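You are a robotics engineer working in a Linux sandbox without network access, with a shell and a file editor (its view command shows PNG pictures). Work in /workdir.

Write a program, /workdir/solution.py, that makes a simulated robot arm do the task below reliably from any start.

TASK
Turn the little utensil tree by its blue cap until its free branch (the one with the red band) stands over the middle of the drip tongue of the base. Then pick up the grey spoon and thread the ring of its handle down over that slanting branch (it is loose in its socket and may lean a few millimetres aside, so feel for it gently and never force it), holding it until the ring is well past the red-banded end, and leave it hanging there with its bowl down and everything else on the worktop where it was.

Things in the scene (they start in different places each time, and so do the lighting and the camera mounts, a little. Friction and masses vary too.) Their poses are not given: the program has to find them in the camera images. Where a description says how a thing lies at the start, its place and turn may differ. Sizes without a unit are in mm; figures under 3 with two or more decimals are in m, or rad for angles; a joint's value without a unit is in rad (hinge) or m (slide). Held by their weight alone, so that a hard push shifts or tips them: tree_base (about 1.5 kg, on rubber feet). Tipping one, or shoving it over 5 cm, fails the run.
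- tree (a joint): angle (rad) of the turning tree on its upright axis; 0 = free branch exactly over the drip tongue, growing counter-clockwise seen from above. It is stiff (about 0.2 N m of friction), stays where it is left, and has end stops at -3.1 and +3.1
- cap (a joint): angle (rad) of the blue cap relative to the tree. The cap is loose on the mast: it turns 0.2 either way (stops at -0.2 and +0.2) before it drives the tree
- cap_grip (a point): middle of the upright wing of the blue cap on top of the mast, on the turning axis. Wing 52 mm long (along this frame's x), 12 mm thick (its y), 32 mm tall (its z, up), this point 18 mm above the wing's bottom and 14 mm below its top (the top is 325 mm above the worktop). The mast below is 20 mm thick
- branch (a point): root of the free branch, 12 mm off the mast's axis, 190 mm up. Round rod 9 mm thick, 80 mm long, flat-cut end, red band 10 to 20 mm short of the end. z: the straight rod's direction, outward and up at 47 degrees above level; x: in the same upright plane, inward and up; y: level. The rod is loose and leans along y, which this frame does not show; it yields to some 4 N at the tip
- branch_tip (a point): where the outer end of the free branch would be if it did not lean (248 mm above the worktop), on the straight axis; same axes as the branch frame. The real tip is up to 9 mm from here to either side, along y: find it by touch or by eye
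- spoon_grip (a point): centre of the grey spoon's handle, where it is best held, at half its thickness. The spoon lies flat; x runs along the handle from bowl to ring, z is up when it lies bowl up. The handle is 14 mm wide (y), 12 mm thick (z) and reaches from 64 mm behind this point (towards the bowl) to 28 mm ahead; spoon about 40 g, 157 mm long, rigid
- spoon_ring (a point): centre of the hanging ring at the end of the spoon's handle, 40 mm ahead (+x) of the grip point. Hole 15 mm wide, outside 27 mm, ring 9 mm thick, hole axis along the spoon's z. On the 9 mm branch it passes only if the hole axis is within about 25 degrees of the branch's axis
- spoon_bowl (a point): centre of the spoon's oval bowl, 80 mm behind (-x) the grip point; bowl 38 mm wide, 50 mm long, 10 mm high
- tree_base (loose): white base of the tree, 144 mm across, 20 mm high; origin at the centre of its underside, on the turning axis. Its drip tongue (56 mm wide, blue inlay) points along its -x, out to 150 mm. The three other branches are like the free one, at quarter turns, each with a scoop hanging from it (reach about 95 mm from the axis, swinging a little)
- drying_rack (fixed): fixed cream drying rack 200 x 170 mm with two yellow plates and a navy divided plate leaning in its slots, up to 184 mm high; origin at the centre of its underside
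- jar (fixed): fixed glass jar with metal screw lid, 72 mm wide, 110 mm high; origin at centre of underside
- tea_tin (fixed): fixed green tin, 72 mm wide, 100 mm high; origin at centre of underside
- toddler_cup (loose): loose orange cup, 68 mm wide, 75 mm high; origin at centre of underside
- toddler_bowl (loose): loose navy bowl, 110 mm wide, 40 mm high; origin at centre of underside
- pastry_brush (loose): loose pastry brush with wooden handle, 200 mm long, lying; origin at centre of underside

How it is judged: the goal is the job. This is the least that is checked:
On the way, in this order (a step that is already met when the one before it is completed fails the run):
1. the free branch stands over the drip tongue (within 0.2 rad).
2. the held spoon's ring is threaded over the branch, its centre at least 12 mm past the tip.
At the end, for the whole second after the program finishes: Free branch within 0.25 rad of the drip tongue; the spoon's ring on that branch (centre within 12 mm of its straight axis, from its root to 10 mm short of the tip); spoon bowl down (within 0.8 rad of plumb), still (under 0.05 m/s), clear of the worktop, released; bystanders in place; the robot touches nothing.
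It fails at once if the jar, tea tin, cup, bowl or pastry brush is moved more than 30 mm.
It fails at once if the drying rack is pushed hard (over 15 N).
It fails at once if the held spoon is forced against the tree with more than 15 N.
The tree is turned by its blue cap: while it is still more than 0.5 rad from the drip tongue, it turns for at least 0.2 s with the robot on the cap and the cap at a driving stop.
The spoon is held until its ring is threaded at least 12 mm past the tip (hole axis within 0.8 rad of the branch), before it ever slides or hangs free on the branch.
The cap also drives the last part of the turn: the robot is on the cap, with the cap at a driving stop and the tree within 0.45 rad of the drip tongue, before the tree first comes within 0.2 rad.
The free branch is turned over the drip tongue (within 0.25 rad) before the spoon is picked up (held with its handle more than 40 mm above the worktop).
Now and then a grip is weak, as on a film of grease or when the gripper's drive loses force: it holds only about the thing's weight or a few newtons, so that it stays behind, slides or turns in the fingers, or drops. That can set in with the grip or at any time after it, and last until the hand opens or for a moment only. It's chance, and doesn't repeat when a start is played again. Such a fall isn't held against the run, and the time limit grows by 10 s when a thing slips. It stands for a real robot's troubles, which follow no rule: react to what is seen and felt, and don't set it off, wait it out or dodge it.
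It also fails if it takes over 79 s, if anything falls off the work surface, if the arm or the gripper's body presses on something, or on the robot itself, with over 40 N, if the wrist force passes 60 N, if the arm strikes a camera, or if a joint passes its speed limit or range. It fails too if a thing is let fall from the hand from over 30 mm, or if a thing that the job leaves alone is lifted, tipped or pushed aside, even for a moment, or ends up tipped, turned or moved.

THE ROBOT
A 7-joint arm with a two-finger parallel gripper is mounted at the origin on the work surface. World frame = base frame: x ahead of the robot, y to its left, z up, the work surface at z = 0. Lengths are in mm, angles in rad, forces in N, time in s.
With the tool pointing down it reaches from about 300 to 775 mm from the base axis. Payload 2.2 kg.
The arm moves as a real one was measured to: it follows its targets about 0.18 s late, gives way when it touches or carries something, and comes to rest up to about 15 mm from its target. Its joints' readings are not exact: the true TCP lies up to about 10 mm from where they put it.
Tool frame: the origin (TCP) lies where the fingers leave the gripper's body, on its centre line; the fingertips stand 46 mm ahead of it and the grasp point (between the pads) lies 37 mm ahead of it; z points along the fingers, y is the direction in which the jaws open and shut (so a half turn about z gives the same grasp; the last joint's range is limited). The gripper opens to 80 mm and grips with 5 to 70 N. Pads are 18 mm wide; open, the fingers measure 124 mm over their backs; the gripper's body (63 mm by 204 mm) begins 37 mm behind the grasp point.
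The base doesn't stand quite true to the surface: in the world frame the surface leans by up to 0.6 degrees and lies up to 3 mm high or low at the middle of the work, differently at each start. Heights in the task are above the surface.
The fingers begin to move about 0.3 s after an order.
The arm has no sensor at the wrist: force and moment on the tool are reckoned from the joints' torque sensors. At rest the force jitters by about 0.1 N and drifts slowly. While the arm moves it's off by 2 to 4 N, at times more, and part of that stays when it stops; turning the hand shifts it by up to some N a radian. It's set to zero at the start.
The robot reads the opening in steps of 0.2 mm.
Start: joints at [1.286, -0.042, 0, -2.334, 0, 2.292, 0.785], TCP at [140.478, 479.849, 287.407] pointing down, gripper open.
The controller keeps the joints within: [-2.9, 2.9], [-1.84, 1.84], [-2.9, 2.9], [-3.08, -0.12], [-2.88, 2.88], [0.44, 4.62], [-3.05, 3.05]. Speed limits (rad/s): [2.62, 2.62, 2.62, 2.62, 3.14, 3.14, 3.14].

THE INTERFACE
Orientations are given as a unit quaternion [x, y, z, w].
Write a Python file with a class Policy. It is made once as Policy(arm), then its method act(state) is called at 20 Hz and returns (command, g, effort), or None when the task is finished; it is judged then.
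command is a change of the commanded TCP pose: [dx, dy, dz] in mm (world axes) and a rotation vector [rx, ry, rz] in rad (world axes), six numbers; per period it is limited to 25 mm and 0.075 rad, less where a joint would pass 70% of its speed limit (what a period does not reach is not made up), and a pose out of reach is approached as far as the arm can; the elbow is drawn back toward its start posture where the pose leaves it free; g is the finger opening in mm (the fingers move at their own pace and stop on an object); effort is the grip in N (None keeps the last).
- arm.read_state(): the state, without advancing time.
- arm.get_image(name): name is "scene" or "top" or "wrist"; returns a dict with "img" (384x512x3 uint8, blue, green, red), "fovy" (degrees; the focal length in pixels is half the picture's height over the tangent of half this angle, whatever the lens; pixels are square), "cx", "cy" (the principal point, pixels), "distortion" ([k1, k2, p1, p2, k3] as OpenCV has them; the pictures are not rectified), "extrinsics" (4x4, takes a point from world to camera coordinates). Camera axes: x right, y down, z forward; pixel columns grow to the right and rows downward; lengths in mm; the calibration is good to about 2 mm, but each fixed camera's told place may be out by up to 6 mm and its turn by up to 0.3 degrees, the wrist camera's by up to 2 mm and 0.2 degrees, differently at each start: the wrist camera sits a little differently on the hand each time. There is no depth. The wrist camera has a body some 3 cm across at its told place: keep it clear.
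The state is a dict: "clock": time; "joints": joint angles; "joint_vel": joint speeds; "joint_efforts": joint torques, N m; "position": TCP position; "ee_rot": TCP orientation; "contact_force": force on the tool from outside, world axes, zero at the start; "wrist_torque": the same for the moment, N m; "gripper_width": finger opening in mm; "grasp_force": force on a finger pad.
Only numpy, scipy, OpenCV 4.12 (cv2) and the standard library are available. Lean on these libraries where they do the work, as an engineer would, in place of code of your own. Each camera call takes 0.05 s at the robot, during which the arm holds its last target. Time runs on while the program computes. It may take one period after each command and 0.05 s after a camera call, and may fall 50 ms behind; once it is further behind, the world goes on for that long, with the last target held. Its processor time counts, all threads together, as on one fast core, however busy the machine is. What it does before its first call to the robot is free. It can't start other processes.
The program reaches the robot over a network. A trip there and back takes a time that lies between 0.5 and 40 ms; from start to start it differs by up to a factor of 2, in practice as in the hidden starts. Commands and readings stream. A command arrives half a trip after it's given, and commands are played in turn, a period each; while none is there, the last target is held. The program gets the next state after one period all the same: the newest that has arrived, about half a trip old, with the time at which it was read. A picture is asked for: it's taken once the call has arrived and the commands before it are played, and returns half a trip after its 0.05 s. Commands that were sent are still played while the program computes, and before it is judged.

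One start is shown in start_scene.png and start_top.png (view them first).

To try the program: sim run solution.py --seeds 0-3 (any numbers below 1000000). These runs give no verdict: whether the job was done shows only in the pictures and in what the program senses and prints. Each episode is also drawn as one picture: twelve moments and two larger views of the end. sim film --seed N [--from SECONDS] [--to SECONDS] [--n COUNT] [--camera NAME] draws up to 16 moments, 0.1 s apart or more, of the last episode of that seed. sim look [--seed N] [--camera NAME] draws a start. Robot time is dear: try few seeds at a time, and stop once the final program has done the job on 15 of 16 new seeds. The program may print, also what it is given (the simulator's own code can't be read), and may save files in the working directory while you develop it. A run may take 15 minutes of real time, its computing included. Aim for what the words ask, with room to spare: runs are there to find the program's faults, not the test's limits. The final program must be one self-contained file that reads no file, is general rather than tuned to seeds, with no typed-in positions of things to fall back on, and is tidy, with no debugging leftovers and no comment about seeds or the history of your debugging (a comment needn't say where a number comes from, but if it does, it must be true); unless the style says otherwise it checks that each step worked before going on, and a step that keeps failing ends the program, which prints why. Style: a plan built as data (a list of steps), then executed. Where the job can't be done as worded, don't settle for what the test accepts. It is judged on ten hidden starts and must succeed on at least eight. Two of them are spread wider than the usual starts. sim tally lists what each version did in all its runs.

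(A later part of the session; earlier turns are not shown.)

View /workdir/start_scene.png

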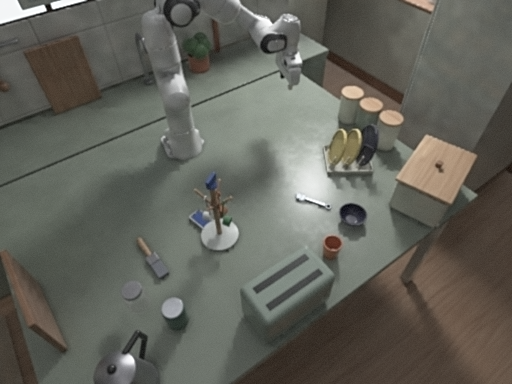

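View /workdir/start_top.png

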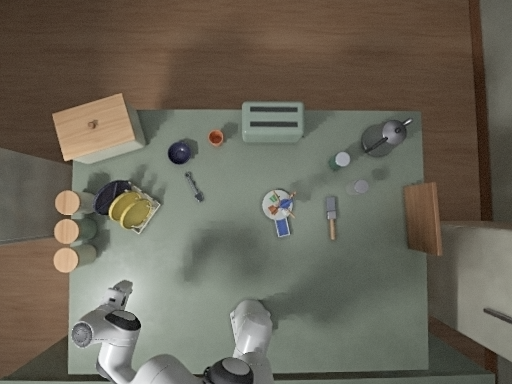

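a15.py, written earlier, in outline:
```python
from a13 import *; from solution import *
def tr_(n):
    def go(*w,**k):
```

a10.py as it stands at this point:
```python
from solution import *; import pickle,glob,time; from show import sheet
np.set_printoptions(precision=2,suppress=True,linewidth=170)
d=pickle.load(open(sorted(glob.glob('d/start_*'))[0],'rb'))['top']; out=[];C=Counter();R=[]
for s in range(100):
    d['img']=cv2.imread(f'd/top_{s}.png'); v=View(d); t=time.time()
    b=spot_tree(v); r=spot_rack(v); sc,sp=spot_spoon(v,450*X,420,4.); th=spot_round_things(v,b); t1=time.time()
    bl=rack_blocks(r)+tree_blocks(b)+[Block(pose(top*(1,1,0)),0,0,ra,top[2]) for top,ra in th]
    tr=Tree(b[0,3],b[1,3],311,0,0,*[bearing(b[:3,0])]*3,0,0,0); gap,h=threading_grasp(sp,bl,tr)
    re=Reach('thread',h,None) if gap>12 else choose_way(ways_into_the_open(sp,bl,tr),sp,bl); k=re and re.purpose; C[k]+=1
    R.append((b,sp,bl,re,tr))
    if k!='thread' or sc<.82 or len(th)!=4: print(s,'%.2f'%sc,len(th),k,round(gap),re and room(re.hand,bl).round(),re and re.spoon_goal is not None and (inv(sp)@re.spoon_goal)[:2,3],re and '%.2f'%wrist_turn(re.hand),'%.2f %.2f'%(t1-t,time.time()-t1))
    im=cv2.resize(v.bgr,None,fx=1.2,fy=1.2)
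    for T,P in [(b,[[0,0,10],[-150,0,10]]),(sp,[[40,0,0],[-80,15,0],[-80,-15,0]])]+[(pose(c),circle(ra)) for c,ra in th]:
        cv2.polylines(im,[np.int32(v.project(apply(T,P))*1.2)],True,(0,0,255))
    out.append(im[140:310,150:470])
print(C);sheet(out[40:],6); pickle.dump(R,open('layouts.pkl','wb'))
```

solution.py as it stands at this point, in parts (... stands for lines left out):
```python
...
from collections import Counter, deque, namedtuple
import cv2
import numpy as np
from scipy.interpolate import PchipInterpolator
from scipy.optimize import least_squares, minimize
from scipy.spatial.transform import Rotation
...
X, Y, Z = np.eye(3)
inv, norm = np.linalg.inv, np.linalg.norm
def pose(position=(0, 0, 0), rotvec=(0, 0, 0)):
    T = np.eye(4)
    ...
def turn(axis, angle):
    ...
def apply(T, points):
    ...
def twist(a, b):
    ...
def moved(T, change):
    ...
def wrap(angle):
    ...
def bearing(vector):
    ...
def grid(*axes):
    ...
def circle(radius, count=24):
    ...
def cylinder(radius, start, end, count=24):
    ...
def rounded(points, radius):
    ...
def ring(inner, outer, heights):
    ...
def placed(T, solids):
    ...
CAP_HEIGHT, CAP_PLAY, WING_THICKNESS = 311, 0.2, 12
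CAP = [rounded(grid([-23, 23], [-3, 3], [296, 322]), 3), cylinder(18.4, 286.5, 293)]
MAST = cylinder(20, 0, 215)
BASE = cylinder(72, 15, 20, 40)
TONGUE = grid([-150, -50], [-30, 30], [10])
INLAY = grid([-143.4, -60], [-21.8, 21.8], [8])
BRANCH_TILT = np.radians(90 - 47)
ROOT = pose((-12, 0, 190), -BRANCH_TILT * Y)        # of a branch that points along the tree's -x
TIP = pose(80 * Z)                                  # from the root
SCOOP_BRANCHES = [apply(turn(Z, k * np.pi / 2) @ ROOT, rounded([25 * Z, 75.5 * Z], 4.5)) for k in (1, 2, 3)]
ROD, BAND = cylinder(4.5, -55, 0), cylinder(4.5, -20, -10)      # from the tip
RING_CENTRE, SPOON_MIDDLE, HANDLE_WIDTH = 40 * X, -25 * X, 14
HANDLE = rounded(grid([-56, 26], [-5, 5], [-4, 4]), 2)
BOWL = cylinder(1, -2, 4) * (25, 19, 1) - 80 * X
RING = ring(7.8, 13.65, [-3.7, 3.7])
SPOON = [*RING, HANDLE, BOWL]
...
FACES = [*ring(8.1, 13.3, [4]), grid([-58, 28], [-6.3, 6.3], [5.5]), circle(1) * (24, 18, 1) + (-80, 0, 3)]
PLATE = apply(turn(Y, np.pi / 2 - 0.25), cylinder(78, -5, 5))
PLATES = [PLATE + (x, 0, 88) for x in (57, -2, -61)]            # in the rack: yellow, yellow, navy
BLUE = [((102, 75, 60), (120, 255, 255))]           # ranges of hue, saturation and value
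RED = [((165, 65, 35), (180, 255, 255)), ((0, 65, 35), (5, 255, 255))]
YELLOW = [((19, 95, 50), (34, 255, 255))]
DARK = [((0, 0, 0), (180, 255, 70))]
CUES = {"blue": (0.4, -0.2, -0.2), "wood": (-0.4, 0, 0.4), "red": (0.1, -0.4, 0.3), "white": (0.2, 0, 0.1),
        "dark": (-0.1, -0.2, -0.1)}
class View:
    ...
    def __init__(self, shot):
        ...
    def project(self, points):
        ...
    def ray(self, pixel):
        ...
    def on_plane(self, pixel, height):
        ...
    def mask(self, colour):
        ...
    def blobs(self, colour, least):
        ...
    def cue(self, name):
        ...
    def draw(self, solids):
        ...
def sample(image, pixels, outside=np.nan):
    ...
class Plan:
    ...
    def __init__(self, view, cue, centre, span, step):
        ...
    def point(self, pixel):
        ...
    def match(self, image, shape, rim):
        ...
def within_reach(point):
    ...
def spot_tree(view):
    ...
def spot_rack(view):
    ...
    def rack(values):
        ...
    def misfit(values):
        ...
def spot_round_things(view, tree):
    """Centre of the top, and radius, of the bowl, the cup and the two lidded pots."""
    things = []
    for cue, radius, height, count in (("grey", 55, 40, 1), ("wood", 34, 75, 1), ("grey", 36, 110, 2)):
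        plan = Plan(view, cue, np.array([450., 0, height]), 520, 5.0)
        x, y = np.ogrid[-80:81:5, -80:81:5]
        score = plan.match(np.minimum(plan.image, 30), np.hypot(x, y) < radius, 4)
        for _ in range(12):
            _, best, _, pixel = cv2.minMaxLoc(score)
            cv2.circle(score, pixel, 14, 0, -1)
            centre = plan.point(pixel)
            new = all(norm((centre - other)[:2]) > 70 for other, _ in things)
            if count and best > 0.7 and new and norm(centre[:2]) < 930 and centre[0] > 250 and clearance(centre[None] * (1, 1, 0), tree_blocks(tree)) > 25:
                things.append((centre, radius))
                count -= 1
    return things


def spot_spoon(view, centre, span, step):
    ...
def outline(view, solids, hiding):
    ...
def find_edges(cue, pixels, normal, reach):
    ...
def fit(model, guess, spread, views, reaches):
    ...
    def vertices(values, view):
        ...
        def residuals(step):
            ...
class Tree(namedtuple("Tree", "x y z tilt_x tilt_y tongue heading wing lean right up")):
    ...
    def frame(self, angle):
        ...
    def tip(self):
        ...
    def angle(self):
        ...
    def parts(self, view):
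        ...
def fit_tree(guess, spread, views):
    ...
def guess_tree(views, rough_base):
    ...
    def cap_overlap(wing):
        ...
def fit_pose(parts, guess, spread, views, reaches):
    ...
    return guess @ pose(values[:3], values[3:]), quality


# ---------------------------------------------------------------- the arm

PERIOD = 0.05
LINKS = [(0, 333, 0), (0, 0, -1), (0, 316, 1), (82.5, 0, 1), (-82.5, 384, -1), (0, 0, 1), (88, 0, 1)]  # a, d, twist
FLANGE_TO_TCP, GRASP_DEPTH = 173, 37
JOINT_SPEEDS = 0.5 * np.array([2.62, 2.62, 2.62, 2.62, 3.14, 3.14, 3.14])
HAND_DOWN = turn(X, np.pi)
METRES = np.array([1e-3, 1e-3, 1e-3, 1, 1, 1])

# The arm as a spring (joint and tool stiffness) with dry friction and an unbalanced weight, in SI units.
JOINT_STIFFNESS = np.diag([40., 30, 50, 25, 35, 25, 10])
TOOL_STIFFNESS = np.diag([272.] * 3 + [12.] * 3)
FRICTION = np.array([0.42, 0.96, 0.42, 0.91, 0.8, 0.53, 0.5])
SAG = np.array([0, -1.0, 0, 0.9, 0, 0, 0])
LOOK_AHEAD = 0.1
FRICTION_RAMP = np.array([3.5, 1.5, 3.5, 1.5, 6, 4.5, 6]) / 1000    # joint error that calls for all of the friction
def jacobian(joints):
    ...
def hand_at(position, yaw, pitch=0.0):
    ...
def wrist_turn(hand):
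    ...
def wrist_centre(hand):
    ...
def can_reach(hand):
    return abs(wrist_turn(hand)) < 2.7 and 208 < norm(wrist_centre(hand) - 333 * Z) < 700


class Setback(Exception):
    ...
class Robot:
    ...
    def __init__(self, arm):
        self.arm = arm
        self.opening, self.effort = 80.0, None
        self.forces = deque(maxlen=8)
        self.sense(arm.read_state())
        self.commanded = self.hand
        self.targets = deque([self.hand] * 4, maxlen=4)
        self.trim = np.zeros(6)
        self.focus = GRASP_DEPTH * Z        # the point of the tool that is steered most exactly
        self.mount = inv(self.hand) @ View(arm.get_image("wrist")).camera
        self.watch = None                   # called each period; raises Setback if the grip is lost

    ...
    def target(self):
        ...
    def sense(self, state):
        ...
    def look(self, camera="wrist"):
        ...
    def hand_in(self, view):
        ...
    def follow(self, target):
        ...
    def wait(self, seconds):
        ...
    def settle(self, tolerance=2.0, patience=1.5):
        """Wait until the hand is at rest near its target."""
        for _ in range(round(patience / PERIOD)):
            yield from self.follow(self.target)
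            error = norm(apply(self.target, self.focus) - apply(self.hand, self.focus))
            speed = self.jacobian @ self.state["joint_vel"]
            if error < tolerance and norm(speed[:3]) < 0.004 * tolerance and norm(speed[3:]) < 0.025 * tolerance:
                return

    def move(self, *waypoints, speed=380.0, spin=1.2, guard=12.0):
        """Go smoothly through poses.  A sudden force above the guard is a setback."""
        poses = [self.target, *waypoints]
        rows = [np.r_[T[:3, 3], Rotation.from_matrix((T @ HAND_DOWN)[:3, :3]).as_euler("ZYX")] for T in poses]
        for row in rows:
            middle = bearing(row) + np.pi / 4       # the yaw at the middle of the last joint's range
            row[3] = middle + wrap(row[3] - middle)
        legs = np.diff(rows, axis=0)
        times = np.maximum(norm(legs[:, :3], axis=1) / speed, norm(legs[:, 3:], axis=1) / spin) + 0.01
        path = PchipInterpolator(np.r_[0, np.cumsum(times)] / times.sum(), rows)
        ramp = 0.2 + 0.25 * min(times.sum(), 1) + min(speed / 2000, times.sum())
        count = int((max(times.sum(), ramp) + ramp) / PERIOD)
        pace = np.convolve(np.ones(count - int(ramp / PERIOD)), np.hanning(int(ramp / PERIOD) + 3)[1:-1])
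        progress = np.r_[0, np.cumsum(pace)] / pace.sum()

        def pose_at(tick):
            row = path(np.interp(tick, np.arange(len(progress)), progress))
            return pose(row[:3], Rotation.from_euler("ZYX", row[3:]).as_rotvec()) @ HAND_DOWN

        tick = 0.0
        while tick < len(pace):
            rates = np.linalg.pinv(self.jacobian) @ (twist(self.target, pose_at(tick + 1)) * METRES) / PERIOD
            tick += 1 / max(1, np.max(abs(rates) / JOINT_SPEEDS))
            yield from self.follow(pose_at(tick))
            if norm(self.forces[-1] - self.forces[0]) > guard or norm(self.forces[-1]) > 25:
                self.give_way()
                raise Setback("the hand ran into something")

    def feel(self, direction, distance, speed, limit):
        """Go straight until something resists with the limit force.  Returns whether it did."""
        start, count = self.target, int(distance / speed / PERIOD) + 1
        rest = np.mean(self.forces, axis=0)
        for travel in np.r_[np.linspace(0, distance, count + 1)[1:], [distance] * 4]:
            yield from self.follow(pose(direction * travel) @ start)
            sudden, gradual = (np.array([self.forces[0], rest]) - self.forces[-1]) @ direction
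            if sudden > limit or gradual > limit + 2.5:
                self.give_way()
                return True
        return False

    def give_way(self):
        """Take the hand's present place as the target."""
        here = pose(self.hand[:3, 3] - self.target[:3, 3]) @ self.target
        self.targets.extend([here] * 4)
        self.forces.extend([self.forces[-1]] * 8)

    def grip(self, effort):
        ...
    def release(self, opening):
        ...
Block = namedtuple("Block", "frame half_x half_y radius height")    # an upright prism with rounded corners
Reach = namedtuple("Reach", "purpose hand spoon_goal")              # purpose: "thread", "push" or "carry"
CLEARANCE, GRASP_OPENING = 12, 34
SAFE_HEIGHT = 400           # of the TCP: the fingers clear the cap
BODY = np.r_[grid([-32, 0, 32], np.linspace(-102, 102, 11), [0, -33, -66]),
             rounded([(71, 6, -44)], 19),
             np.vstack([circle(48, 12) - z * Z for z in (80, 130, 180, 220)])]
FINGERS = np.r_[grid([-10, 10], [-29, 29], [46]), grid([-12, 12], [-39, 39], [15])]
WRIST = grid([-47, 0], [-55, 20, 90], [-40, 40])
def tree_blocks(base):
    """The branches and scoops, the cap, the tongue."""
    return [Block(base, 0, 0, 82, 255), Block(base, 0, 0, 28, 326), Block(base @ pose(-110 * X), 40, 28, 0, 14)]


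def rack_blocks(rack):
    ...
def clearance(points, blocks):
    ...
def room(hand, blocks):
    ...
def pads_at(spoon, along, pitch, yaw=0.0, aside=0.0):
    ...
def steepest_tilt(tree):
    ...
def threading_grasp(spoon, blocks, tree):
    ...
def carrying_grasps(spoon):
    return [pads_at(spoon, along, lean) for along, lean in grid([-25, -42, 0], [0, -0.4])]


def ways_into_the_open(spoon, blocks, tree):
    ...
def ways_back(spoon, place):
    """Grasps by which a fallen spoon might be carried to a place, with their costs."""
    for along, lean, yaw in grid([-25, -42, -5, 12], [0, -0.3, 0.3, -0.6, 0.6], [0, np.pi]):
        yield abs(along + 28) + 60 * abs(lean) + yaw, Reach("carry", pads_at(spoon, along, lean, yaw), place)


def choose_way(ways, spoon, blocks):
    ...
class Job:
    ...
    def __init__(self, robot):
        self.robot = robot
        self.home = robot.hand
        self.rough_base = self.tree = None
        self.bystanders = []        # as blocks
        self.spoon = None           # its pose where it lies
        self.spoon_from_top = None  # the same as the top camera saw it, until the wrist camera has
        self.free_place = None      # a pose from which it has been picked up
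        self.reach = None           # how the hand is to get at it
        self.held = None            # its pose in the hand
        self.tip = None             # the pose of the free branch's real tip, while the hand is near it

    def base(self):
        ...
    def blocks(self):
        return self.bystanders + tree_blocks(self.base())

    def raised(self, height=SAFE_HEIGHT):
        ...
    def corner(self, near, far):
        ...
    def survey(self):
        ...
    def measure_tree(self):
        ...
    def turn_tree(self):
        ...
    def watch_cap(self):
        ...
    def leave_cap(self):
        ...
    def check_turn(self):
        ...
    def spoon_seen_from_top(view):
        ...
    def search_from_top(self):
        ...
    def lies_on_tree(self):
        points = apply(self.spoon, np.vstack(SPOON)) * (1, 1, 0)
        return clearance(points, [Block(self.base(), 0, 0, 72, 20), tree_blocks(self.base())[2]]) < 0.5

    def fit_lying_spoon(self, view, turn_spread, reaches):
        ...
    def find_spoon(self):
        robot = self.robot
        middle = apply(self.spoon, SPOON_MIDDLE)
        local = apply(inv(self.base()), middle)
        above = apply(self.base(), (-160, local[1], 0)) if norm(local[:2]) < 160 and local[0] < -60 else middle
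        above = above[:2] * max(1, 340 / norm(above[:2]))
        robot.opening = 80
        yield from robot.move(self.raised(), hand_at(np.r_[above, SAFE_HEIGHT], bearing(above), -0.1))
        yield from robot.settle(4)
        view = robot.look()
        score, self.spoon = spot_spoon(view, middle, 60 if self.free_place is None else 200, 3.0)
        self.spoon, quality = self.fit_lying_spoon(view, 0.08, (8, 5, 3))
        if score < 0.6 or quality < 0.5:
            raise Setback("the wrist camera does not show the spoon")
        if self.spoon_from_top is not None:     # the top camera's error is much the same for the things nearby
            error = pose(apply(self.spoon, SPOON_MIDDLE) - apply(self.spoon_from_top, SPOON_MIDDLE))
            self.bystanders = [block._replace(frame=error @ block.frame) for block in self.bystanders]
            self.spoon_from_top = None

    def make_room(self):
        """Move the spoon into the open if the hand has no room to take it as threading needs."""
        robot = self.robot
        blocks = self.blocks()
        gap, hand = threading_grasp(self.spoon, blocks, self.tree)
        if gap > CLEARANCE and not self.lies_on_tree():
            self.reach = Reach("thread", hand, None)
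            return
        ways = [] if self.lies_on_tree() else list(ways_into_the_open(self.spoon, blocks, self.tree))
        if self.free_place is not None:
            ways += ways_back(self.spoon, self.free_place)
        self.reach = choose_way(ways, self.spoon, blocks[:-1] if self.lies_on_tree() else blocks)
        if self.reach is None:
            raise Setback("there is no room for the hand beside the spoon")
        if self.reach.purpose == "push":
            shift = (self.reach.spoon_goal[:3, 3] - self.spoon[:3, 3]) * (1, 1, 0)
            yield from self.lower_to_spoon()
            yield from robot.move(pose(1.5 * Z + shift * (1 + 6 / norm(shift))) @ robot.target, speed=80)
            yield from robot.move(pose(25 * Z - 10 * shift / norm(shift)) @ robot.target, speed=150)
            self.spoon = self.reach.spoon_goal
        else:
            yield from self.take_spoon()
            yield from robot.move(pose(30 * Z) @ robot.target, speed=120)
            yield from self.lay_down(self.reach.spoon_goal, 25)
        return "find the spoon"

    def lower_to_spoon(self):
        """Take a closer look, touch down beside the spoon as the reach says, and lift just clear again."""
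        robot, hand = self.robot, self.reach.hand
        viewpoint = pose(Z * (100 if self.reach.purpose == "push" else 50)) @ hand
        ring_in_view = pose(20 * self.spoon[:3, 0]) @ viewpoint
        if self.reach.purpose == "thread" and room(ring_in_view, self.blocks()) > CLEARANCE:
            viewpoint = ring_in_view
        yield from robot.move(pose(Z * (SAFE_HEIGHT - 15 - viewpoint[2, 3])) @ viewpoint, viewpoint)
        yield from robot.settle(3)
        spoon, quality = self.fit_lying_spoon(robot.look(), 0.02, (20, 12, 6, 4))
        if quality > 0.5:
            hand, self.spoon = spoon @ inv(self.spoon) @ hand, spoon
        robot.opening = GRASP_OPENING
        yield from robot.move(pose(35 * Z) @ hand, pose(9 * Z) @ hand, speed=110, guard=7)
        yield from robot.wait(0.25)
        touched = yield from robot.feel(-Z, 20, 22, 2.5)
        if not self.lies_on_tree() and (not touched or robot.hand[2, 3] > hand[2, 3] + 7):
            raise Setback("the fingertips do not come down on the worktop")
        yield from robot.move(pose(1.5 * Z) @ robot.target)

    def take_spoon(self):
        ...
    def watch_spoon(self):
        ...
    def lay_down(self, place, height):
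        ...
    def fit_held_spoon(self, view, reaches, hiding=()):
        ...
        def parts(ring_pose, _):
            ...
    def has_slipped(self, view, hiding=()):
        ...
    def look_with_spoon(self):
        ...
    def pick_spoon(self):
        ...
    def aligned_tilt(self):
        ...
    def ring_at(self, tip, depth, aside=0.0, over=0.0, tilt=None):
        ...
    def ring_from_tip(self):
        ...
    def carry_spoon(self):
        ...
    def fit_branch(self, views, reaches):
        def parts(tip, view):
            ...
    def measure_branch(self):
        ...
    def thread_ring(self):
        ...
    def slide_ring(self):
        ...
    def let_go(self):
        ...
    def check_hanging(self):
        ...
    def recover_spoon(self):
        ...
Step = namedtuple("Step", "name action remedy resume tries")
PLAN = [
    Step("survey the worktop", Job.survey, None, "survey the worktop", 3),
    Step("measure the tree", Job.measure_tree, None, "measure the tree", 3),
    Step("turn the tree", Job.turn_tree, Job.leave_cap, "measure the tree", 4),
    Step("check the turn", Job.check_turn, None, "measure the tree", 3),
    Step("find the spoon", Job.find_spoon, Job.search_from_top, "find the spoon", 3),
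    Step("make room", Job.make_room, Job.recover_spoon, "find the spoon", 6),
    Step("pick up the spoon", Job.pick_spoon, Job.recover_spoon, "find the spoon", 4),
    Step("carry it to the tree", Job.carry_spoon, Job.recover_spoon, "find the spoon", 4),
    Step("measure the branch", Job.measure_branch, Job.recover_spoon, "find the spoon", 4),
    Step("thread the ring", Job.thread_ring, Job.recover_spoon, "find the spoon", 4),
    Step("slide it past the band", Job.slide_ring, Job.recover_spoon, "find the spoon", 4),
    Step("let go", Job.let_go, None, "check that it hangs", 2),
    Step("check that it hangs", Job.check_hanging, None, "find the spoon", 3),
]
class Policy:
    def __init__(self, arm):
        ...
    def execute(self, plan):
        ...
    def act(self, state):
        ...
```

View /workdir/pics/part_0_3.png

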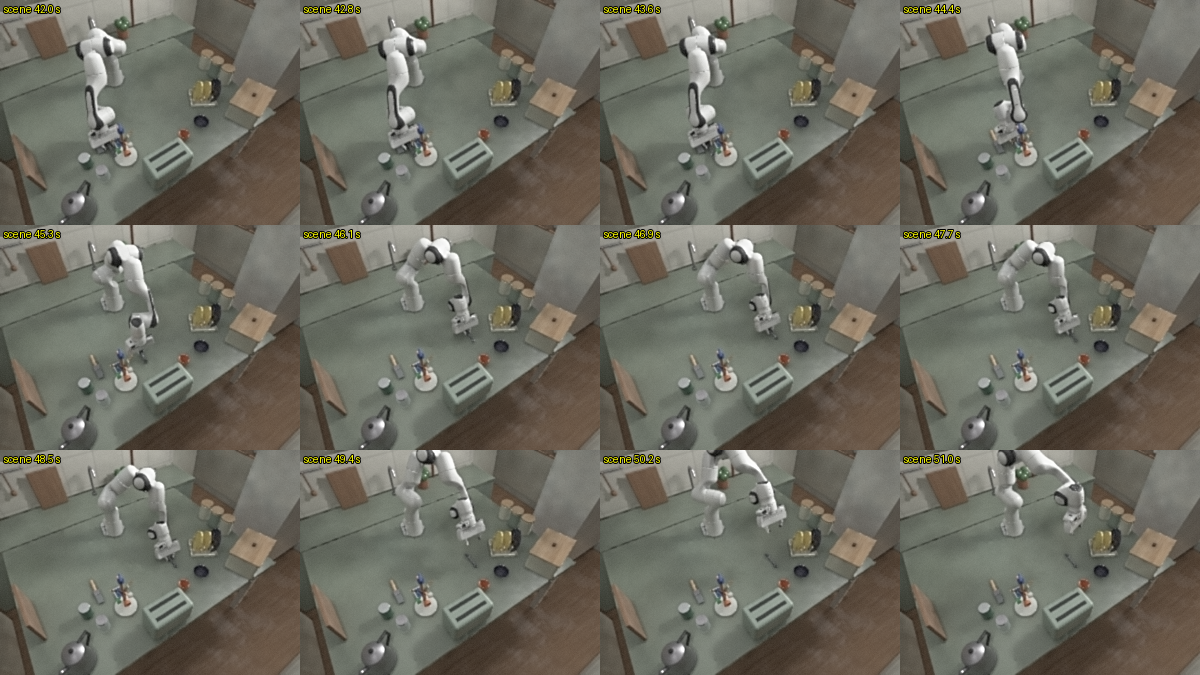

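```bash
cd /workdir; python3 - <<'E'
s=open('solution.py').read()
def rep(a,b):
    global s
    assert s.count(a)==1,(s.count(a),a)
    s=s.replace(a,b)
rep('''    return abs(wrist_turn(hand)) < 2.7 and 208 < norm(wrist_centre(hand) - 333 * Z) < 700
''','''    """Whether the arm gets there within its joints' ranges, and without straightening its wrist."""
    wrist = wrist_centre(hand) - 333 * Z
    span = norm(wrist)
    if abs(wrist_turn(hand)) > 2.7 or not 208 < span < 700:
        return False
    forearm = np.arccos(wrist[2] / span) + np.arccos((FOREARM ** 2 + span ** 2 - UPPER_ARM ** 2) / (2 * FOREARM * span))
    outward, sideways, upward = hand[:3, 2] @ turn(Z, bearing(wrist))[:3, :3]
    bend = np.arctan2(outward, upward) % (2 * np.pi) - forearm - FOREARM_CRANK
    return bend + 1.5 * max(abs(sideways) - 0.25, 0) > 0.1
''')
rep("FLANGE_TO_TCP, GRASP","UPPER_ARM, FOREARM, FOREARM_CRANK = np.hypot(316, 82.5), np.hypot(384, 82.5), np.arctan2(82.5, 384)\nFLANGE_TO_TCP, GRASP")
rep('''        for _ in range(round(patience / PERIOD)):
            yield from self.follow(self.target)
            error = norm(apply(self.target, self.focus) - apply(self.hand, self.focus))
            speed = self.jacobian @ self.state["joint_vel"]
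            if error < tolerance and norm(speed[:3]) < 0.004 * tolerance and norm(speed[3:]) < 0.025 * tolerance:
                return
''','''        for tick in range(round(patience / PERIOD)):
            yield from self.follow(self.target)
            error = norm(apply(self.target, self.focus) - apply(self.hand, self.focus))
            speed = self.jacobian @ self.state["joint_vel"]
            if error < tolerance and norm(speed[:3]) < 0.004 * tolerance and norm(speed[3:]) < 0.025 * tolerance:
                return
            if error > 8 and tick % 12 == 11:       # the controller has cut commands short: make them up
                self.commanded = moved(self.commanded, twist(self.target, self.hand))
''')
rep('''            rates = np.linalg.pinv(self.jacobian) @ (twist(self.target, pose_at(tick + 1)) * METRES) / PERIOD
            tick += 1 / max(1, np.max(abs(rates) / JOINT_SPEEDS))
            yield from self.follow(pose_at(tick))
            if norm(self.forces[-1] - self.forces[0]) > guard or norm(self.forces[-1]) > 25:
''','''            ahead = jacobian(self.state["joints"] + 0.25 * self.state["joint_vel"])
            rates = np.linalg.pinv(ahead) @ (twist(self.target, pose_at(tick + 1)) * METRES) / PERIOD
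            tick += 1 / max(1, np.max(abs(rates) / JOINT_SPEEDS))
            yield from self.follow(pose_at(tick))
            if tick > 6 and (norm(self.forces[-1] - np.median(self.forces, axis=0)) > guard or norm(self.forces[-1]) > 25):
''')
rep("self.forces = deque(maxlen=8)","self.forces = deque([np.zeros(3)] * 12, maxlen=12)")
rep("        self.forces.extend([self.forces[-1]] * 8)\n","")
rep("rest = np.mean(self.forces, axis=0)","rest = np.mean(list(self.forces)[-5:], axis=0)")
rep("np.array([self.forces[0], rest])","np.array([self.forces[-8], rest])")
rep("guard=12.0","guard=11.0")
rep('''    """The branches and scoops, the cap, the tongue."""
    return [Block(base, 0, 0, 82, 255), Block(base, 0, 0, 28, 326), Block(base @ pose(-110 * X), 40, 28, 0, 14)]
''','''    """The turned tree above its base: the scoops beside and behind, the free branch, the cap."""
    return [Block(base, 0, 55, 30, 255), Block(base @ pose(28 * X), 28, 0, 30, 255),
            Block(base @ pose(-35 * X), 30, 5, 8, 255), Block(base, 0, 0, 28, 326)]


def base_blocks(base):
    return [Block(base, 0, 0, 72, 20), Block(base @ pose(-110 * X), 40, 28, 0, 14)]
''')
rep("clearance(centre[None] * (1, 1, 0), tree_blocks(tree)) > 25","clearance(centre[None] * (1, 1, 0), base_blocks(tree)) > 30")
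rep('''        return self.bystanders + tree_blocks(self.base())
''','''        """What the hand keeps clear of.  The fingers may come down on the base if the spoon lies there."""
        return self.bystanders + tree_blocks(self.base()) + ([] if self.lies_on_tree() else base_blocks(self.base()))
''')
rep("[Block(self.base(), 0, 0, 72, 20), tree_blocks(self.base())[2]]) < 0.5","base_blocks(self.base())) < 0.5")
rep('''        if gap > CLEARANCE and not self.lies_on_tree():''','''        if gap > CLEARANCE and not self.on_edge and not self.lies_on_tree():''')
rep('''        if self.free_place is not None:
            ways += ways_back(self.spoon, self.free_place)
        self.reach = choose_way(ways, self.spoon, blocks[:-1] if self.lies_on_tree() else blocks)
''','''        if self.free_place is not None:     # a push comes first for a spoon on its edge, as that topples it
            ways += [(cost + 100 * self.on_edge, way) for cost, way in ways_back(self.spoon, self.free_place)]
        self.reach = choose_way(ways, self.spoon, blocks)
''')
rep('''        if score < 0.6 or quality < 0.5:
            raise Setback("the wrist camera does not show the spoon")
''','''        if score < 0.55 or quality < 0.35:
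            raise Setback("the wrist camera does not show the spoon")
        self.on_edge = self.free_place is not None and quality < 0.72
''')
rep('''        self.free_place = None      #''','''        self.on_edge = False        # whether it has fallen so
        self.free_place = None      #''')
rep("[0, -0.3, 0.3, -0.6, 0.6]","[0, -0.2, 0.2, -0.35, 0.35, -0.55, 0.55]")
rep("grid([-25, -42, 0], [0, -0.4])","grid([-25, -42, 0], [0, -0.3])")
rep('''        if not self.lies_on_tree() and (not touched or robot.hand[2, 3] > hand[2, 3] + 7):''','''        flat = not (self.on_edge or self.lies_on_tree())
        if flat and (not touched or robot.hand[2, 3] > hand[2, 3] + 7):''')
rep('''        yield from robot.move(pose(35 * Z) @ hand, pose(9 * Z) @ hand, speed=110, guard=7)
        yield from robot.wait(0.25)
        touched = yield from robot.feel(-Z, 20, 22, 2.5)
''','''        height = 18 if self.lies_on_tree() else 9
        yield from robot.move(pose(35 * Z) @ hand, pose(height * Z) @ hand, speed=110, guard=7)
        yield from robot.wait(0.25)
        touched = yield from robot.feel(-Z, height + 12, 22, 2.5)
''')
open('solution.py','w').write(s)
E
sed -i 's/tree_blocks(b)+/tree_blocks(b)+base_blocks(b)+/' a10.py; OMP_NUM_THREADS=1 python3 a10.py | grep -vE " 4 thread"; python3 a15.py | grep -v "^1[01][0-9]"
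```

```text
5 0.90 4 push -19 37.0 [ 0. 65.] -0.42 0.60 0.08
6 0.89 4 push 0 14.0 [  0. -45.] 0.02 0.60 0.09
7 0.87 4 push 4 46.0 [  0. -45.] -0.12 0.61 0.11
8 0.90 4 carry 1 26.0 [ 0. 45.] 1.66 0.62 0.14
9 0.90 4 carry 7 13.0 [-50.   0.] 0.90 0.62 0.12
11 0.85 4 carry 7 30.0 [  0. -45.] 1.29 0.62 0.12
12 0.90 4 None 0 None None None 0.63 0.09
16 0.90 4 push 0 56.0 [ -0. -45.] -0.17 0.60 0.10
18 0.90 4 push 0 7.0 [  0. -85.] -0.32 0.62 0.07
20 0.86 4 carry 12 21.0 [ -0. -45.] 1.15 0.61 0.09
21 0.82 4 push 0 19.0 [  0. -45.] 0.06 0.62 0.11
22 0.90 4 push 9 31.0 [  0. -45.] 2.30 0.62 0.12
24 0.86 3 push 0 30.0 [  0. -45.] -0.39 0.63 0.10
28 0.90 4 carry 9 17.0 [-50.  -0.] 1.57 0.60 0.09
32 0.85 4 push -22 42.0 [ 0. 45.] -0.40 0.59 0.09
35 0.88 4 push 7 53.0 [ 0. 45.] -0.83 0.62 0.10
36 0.86 4 push 0 47.0 [  0. -45.] -0.02 0.62 0.12
37 0.90 4 push -17 14.0 [ 0. 85.] -0.62 0.63 0.08
41 0.85 4 push 0 31.0 [  0. -45.] 2.40 0.61 0.12
45 0.87 3 thread 24 48.0 False 1.10 0.61 0.00
49 0.87 4 carry -3 24.0 [-50.   0.] 0.72 0.63 0.10
51 0.87 4 push 8 19.0 [-0. 65.] -1.13 0.64 0.16
53 0.89 4 push 9 44.0 [  0. -45.] -0.05 0.63 0.13
56 0.86 4 carry 8 13.0 [-100.    0.] 1.89 0.63 0.12
57 0.88 4 push 3 57.0 [ -0. -45.] -0.08 0.63 0.11
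58 0.86 3 thread 24 30.0 False 0.97 0.62 0.00
60 0.84 4 push 0 46.0 [  0. -45.] 2.42 0.62 0.12
63 0.84 4 None -28 None None None 0.62 0.06
67 0.91 4 None 0 None None None 0.64 0.08
68 0.79 4 carry 9 18.0 [-50.  -0.] 1.71 0.63 0.08
70 0.78 4 None 0 None None None 0.62 0.11
74 0.87 4 push 0 32.0 [  0. -45.] -0.12 0.62 0.12
76 0.87 4 push 0 20.0 [ -0. -65.] 0.07 0.61 0.09
80 0.72 4 carry -15 15.0 [-50.   0.] 0.44 0.61 0.10
82 0.88 4 push -16 15.0 [ 0. 85.] -0.29 0.65 0.11
83 0.77 4 push 0 34.0 [  0. -45.] -0.37 0.61 0.10
84 0.83 4 push 10 41.0 [  0. -45.] -0.16 0.61 0.10
89 0.87 4 carry 7 15.0 [ -0. -65.] 1.23 0.61 0.05
90 0.83 4 carry 0 1.0 [ -0. -45.] 1.81 0.62 0.10
91 0.88 4 push -29 23.0 [-0. 65.] -0.30 0.63 0.10
94 0.88 4 push 0 27.0 [  0. -45.] -0.25 0.62 0.10
95 0.86 4 carry -8 23.0 [-100.    0.] 1.74 0.61 0.09
Counter({'thread': 60, 'push': 24, 'carry': 12, None: 4})
12 612 [0.75 2.4  1.05 1.39] [0.47 2.32 1.29 1.19] e2.4 lat0.8 d-38 cam53 cl0
30 519 [0.67 2.33 1.11 1.54] [0.16 2.35 1.34 1.61] e1.9 lat2.7 d-38 cam49 cl24
34 461 [0.66 2.71 0.89 2.18] [0.05 2.61 1.12 1.51] e2.9 lat0.9 d-38 cam49 cl23
50 514 [0.73 2.83 0.79 2.26] [0.11 2.47 1.03 1.96] e3.2 lat2.8 d-38 cam49 cl28
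56 633 [0.57 1.88 1.35 0.03] [0.46 2.22 1.61 1.33] e1.9 lat0.5 d-38 cam56 cl21
61 505 [0.67 2.78 0.85 2.23] [0.12 2.61 1.09 1.75] e2.9 lat2.3 d-38 cam50 cl22
63 515 [0.63 2.43 1.02 1.66] [0.14 2.46 1.25 1.66] e2.1 lat0.7 d-36 cam52 cl-39
67 592 [0.73 2.43 1.06 1.58] [0.35 2.45 1.29 1.62] e2.0 lat0.6 d-36 cam53 cl0
70 585 [0.7  2.2  1.26 1.31] [0.28 2.21 1.51 1.39] e1.9 lat0.9 d-36 cam52 cl0
78 533 [0.67 2.79 0.95 2.18] [0.2  2.59 1.2  1.85] e2.6 lat2.2 d-38 cam50 cl26
```

```bash
cd /workdir; cat > a18.py <<'E'
from a15 import *; import solution
def bl_(hand):
    wrist = wrist_centre(hand) - 333 * Z; span=norm(wrist)
    forearm = np.arccos(wrist[2] / span) + np.arccos((FOREARM ** 2 + span ** 2 - UPPER_ARM ** 2) / (2 * FOREARM * span))
    o,s,u = hand[:3, 2] @ turn(Z, bearing(wrist))[:3, :3]
    return np.arctan2(o,u) % (2 * np.pi) - forearm - FOREARM_CRANK,s
solution.can_reach=lambda h:True
def f(a):
    n,lean=a; b,sp,bl,re,tr=R[n]; h=pads_at(sp,-22,lean,-np.sign(lean)*np.pi/2,23)
    A=Arm(np.array([.3,.2,0,-2.1,0,2.5,.785])); r=Robot(A); Q=[];V=[]
    def go(*w,**k):
        run(A,r,r.move(*w,**k),lambda:(Q.append(A.qc),V.append(abs(A.h[-1]-A.h[-2])/.05/JOINT_SPEEDS/2))); run(A,r,r.wait(.4))
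    m=apply(sp,SPOON_MIDDLE); top=hand_at(np.r_[m[:2],400],bearing(m),-.1); go(top); run(A,r,r.wait(1))
    go(pose(Z*(385-h[2,3]))@h,pose(100*Z)@h); go(h,speed=100); go(pose(-70*sp[:3,1])@h,speed=80); go(pose(Z*(400-h[2,3]))@r.target,top); Q=np.array(Q)
    return n,lean,np.array(bl_(h)),round(room(h,bl)),'q3 %.2f q5 %.2f q7 %.2f v %.2f'%(abs(Q[:,2]).max(),abs(Q[:,4]).max(),abs(Q[:,6]).max(),np.max(V)),A.qc
for x in Pool(4).map(f,[(n,l) for n in (12,67,70,56,90,6,18) for l in (-.6,-.45,-.33,.1,.25)]): print(*x)
E
python3 a18.py
```

```text
12 -0.6 [-0.17  0.32] 20 q3 0.39 q5 1.68 q7 1.52 v 0.56 [ 0.63  0.28 -0.01 -1.62 -0.    2.    0.8 ]
12 -0.45 [0.03 0.24] 13 q3 0.41 q5 0.83 q7 0.84 v 0.54 [ 0.61  0.24  0.01 -1.68 -0.02  2.03  0.81]
12 -0.33 [0.19 0.17] 2 q3 0.23 q5 0.48 q7 0.84 v 0.52 [ 0.63  0.26 -0.01 -1.65 -0.01  2.02  0.81]
12 0.1 [0.5  0.05] 12 q3 0.28 q5 0.12 q7 3.01 v 0.51 [ 0.74  0.25 -0.14 -1.67  0.04  2.03  0.76]
12 0.25 [0.3  0.13] 22 q3 0.28 q5 0.24 q7 3.21 v 0.52 [ 0.73  0.26 -0.13 -1.65  0.04  2.01  0.78]
67 -0.6 [-0.19  0.42] 13 q3 0.12 q5 1.69 q7 1.65 v 0.54 [ 0.49  0.08  0.07 -1.9  -0.01  2.08  0.79]
67 -0.45 [-0.02  0.31] 13 q3 0.22 q5 1.32 q7 1.31 v 0.53 [ 0.52  0.05  0.03 -1.93 -0.01  2.09  0.79]
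67 -0.33 [0.11 0.23] 1 q3 0.25 q5 0.81 q7 0.83 v 0.52 [ 0.53  0.05  0.03 -1.93 -0.01  2.08  0.8 ]
67 0.1 [0.38 0.07] 12 q3 0.90 q5 1.06 q7 3.19 v 0.50 [ 0.79  0.05 -0.23 -1.93  0.02  2.09  0.79]
67 0.25 [0.21 0.17] 14 q3 0.83 q5 1.33 q7 3.51 v 0.61 [ 0.76  0.04 -0.21 -1.94  0.01  2.09  0.79]
70 -0.6 [-0.54  0.23] 28 q3 0.42 q5 2.40 q7 1.94 v 0.71 [ 0.27 -0.16  0.35 -2.17  0.05  2.11  0.76]
70 -0.45 [-0.32  0.18] 28 q3 0.31 q5 2.20 q7 1.71 v 0.76 [ 0.36 -0.17  0.26 -2.18  0.04  2.12  0.77]
70 -0.33 [-0.14  0.13] 20 q3 0.62 q5 0.84 q7 0.78 v 0.52 [ 0.31 -0.17  0.31 -2.18  0.05  2.12  0.76]
70 0.1 [0.2  0.04] 13 q3 0.21 q5 0.23 q7 2.99 v 0.50 [ 0.46 -0.16  0.17 -2.18  0.03  2.12  0.76]
70 0.25 [-0.02  0.1 ] 24 q3 0.36 q5 0.64 q7 3.41 v 0.53 [ 0.38 -0.19  0.25 -2.2   0.05  2.12  0.78]
56 -0.6 [-0.47  0.31] 59 q3 0.37 q5 2.20 q7 1.90 v 0.67 [ 0.32 -0.15  0.31 -2.15  0.04  2.1   0.77]
56 -0.45 [-0.26  0.24] 57 q3 0.27 q5 1.99 q7 1.67 v 0.63 [ 0.41 -0.14  0.22 -2.15  0.04  2.11  0.75]
56 -0.33 [-0.1   0.17] 41 q3 0.63 q5 1.22 q7 1.04 v 0.54 [ 0.41 -0.16  0.21 -2.17  0.04  2.12  0.75]
56 0.1 [0.21 0.05] 57 q3 0.20 q5 0.26 q7 3.18 v 0.50 [ 0.46 -0.18  0.17 -2.19  0.03  2.13  0.77]
56 0.25 [0.01 0.13] 61 q3 0.35 q5 0.81 q7 3.72 v 0.54 [ 0.4  -0.17  0.23 -2.18  0.05  2.12  0.77]
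90 -0.6 [-0.37  0.31] 47 q3 0.23 q5 2.09 q7 1.78 v 0.64 [ 0.46  0.01  0.18 -1.98 -0.    2.09  0.81]
90 -0.45 [-0.16  0.23] 44 q3 0.34 q5 1.76 q7 1.51 v 0.55 [ 0.51  0.    0.12 -1.99 -0.    2.1   0.78]
90 -0.33 [0.   0.17] 34 q3 0.41 q5 0.79 q7 0.81 v 0.52 [ 0.53 -0.01  0.11 -2.    0.    2.1   0.78]
90 0.1 [0.31 0.05] 35 q3 0.14 q5 0.14 q7 3.07 v 0.51 [ 0.6  -0.02  0.04 -2.02 -0.01  2.11  0.79]
90 0.25 [0.11 0.13] 42 q3 0.24 q5 0.52 q7 3.45 v 0.54 [ 0.57 -0.01  0.07 -2.01  0.    2.1   0.8 ]
6 -0.6 [-0.03  0.42] 16 q3 0.26 q5 1.39 q7 1.39 v 0.55 [ 0.59  0.28 -0.07 -1.63  0.02  2.01  0.77]
6 -0.45 [0.14 0.32] 14 q3 0.25 q5 0.91 q7 0.97 v 0.53 [ 0.58  0.28 -0.06 -1.63  0.01  2.01  0.78]
6 -0.33 [0.27 0.23] 16 q3 0.19 q5 0.57 q7 0.83 v 0.52 [ 0.57  0.26 -0.05 -1.65  0.01  2.01  0.79]
6 0.1 [0.53 0.07] 17 q3 0.74 q5 0.94 q7 3.16 v 0.50 [ 0.6   0.25 -0.09 -1.66  0.03  2.02  0.79]
6 0.25 [0.36 0.18] 17 q3 0.72 q5 1.16 q7 3.38 v 0.52 [ 0.61  0.26 -0.09 -1.65  0.02  2.01  0.79]
18 -0.6 [0.06 0.54] 7 q3 0.12 q5 1.32 q7 1.65 v 0.53 [ 0.36 -0.02  0.1  -2.01 -0.    2.09  0.79]
18 -0.45 [0.15 0.41] 7 q3 0.12 q5 1.09 q7 1.46 v 0.52 [ 0.4  -0.02  0.06 -2.01 -0.01  2.09  0.79]
18 -0.33 [0.22 0.3 ] 7 q3 0.11 q5 0.85 q7 1.23 v 0.51 [ 0.42 -0.02  0.04 -2.   -0.01  2.09  0.79]
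18 0.1 [0.36 0.09] 1 q3 0.07 q5 0.26 q7 2.80 v 0.49 [ 0.45 -0.03  0.01 -2.03  0.01  2.11  0.8 ]
18 0.25 [0.27 0.23] 6 q3 0.09 q5 0.64 q7 2.68 v 0.49 [ 0.45 -0.02  0.01 -2.02  0.01  2.11  0.8 ]
```

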